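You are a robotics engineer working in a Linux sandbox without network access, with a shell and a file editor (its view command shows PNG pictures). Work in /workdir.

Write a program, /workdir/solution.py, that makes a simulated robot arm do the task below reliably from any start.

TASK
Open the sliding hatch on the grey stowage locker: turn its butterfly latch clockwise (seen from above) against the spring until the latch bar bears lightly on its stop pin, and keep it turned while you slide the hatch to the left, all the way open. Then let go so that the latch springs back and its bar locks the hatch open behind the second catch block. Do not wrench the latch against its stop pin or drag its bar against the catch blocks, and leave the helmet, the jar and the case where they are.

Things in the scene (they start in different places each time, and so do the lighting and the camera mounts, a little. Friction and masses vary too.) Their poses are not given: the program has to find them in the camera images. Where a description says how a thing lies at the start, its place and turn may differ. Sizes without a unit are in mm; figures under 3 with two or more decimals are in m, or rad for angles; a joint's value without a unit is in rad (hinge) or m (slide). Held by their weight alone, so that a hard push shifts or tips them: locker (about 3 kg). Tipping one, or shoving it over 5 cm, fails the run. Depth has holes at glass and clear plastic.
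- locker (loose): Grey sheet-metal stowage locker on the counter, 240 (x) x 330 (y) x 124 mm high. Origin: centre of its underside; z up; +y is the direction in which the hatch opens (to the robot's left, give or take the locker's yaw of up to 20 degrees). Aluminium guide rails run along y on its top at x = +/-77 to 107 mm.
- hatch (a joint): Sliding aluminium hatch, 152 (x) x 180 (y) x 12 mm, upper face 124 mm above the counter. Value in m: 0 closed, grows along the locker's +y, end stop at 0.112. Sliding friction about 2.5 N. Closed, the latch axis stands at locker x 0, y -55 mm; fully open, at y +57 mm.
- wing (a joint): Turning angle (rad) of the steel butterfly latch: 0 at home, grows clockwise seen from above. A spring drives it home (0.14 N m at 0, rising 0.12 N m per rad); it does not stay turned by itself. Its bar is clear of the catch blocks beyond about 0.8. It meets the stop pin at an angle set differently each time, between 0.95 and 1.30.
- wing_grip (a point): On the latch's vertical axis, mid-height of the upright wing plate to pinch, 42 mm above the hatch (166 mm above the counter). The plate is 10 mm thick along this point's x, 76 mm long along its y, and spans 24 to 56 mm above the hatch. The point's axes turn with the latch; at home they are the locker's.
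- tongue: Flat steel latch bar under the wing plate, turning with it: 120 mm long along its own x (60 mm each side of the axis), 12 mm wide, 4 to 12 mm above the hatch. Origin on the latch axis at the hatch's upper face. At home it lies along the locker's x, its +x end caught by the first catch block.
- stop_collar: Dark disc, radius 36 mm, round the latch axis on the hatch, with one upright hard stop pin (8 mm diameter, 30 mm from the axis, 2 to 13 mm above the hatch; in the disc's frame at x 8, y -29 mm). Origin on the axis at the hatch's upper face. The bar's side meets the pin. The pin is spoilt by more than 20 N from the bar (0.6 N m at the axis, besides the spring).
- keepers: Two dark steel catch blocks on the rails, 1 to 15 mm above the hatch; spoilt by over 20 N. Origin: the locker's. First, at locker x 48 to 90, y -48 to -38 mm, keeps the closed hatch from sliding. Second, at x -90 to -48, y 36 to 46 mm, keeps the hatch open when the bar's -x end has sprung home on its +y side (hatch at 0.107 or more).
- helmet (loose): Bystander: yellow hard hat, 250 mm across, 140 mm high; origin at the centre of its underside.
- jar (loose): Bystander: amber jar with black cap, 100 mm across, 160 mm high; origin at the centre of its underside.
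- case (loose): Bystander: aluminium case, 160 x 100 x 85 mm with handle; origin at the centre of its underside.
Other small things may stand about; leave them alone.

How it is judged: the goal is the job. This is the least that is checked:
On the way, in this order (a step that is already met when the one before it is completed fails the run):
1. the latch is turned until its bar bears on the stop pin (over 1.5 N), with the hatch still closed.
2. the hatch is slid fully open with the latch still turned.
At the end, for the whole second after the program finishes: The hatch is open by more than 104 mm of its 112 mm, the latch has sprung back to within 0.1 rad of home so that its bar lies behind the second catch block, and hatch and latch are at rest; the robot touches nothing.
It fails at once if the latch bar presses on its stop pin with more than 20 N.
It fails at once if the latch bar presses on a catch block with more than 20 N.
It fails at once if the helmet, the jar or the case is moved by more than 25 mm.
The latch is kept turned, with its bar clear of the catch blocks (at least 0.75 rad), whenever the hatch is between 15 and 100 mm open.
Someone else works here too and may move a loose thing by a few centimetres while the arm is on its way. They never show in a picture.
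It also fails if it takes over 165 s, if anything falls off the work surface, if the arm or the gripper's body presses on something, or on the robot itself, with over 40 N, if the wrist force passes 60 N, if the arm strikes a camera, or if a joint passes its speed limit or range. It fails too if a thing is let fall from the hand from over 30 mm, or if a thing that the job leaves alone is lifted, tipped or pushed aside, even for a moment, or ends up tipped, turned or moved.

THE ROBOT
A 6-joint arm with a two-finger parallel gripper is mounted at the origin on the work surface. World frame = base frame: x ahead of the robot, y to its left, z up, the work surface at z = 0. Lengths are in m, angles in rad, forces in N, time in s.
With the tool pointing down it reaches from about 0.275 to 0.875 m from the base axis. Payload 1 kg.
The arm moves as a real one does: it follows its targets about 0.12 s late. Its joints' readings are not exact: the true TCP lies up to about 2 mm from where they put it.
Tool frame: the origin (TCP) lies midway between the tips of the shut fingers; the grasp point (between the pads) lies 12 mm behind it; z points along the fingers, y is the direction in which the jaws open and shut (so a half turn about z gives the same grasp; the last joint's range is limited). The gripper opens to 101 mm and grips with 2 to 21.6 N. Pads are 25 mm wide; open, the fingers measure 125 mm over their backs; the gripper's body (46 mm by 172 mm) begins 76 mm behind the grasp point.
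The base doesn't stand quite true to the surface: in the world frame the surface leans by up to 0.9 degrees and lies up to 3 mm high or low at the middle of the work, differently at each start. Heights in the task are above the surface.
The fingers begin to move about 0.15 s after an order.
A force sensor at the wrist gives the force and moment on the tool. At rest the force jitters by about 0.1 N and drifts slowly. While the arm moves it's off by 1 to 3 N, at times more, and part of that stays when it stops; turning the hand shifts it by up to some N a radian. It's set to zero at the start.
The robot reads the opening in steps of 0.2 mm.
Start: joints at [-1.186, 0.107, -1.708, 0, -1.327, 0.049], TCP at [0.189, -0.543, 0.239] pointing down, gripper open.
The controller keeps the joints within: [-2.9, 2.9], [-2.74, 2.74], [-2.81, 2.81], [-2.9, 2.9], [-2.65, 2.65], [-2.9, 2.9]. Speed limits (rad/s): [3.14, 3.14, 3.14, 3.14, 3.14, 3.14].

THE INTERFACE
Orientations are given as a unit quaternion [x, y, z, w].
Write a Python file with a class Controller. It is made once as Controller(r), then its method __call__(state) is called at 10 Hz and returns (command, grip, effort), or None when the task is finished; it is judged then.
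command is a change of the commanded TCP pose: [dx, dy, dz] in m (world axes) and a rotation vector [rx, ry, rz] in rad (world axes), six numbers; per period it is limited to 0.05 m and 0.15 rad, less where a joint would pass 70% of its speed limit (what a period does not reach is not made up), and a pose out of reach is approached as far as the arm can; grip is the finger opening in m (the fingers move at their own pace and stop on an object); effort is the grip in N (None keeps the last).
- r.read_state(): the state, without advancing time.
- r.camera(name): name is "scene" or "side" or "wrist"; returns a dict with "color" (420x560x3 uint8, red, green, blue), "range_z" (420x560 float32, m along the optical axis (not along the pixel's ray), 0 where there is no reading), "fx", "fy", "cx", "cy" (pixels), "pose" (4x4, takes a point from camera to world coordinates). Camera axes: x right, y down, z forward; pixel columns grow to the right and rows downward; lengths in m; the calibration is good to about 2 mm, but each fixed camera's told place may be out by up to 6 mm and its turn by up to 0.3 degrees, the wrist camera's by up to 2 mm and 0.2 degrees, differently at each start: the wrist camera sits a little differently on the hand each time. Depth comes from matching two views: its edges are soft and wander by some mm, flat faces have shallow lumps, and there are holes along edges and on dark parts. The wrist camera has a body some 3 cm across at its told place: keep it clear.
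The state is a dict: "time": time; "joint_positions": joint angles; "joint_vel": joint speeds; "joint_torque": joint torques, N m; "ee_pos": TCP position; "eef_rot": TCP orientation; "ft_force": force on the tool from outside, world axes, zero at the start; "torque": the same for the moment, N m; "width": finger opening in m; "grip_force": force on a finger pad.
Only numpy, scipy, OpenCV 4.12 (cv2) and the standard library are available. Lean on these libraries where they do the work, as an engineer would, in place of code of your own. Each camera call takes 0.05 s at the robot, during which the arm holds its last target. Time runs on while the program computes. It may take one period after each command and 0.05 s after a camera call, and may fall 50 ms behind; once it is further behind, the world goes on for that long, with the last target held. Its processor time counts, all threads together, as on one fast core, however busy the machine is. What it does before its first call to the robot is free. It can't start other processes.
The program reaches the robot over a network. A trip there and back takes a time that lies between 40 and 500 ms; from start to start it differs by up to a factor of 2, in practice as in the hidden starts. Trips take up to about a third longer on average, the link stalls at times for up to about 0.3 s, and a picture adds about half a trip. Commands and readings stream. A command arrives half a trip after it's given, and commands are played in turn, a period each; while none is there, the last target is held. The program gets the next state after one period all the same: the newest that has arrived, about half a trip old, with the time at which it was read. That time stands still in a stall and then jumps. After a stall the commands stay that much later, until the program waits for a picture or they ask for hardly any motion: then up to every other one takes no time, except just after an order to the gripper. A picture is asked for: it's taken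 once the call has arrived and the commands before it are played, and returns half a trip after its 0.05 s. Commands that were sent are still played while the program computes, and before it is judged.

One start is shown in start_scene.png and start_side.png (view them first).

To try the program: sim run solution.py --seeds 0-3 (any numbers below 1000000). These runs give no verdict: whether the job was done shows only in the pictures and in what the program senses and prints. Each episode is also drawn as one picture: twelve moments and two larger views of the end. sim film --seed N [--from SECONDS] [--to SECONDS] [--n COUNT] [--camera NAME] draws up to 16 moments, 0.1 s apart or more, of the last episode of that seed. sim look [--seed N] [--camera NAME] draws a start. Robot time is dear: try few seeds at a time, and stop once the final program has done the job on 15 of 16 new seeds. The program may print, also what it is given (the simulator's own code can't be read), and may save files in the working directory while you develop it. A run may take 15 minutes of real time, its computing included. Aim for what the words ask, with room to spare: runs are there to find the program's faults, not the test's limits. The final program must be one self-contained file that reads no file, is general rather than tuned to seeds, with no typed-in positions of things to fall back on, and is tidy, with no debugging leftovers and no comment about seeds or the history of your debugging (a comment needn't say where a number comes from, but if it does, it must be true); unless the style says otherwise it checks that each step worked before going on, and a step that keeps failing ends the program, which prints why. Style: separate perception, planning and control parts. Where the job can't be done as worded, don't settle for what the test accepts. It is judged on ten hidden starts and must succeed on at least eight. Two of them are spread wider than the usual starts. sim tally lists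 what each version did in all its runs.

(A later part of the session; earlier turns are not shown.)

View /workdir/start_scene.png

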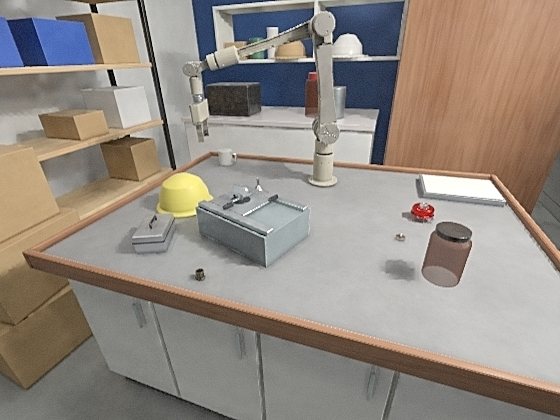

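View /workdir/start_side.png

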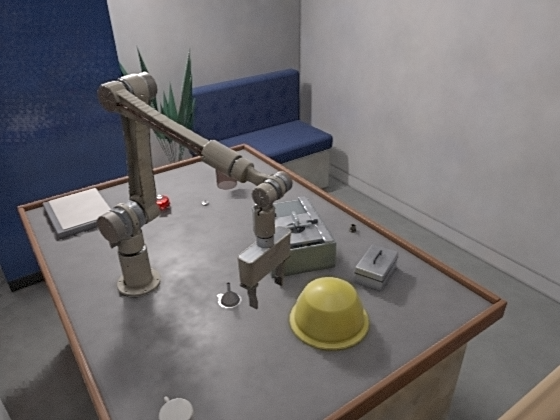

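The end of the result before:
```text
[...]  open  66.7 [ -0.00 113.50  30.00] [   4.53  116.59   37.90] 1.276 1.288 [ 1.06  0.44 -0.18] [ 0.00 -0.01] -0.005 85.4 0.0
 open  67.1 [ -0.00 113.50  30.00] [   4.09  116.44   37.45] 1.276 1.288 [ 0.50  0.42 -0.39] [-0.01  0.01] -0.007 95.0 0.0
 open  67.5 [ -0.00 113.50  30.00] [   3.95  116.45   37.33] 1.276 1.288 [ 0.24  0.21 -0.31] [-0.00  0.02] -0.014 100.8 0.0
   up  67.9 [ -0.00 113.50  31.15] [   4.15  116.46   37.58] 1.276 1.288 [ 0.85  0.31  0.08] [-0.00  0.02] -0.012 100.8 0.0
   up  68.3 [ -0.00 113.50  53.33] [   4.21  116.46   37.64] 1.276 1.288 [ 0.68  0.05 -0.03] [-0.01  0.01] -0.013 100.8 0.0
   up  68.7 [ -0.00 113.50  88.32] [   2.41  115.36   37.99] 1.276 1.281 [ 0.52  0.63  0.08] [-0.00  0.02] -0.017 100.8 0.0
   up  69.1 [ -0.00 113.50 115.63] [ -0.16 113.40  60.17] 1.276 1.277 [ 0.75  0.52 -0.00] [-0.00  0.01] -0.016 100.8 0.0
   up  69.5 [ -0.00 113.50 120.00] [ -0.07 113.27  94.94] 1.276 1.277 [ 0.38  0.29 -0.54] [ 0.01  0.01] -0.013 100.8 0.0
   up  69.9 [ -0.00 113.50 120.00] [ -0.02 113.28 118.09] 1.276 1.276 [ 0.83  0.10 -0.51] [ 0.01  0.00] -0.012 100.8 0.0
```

View /workdir/pics/film_9_1.png

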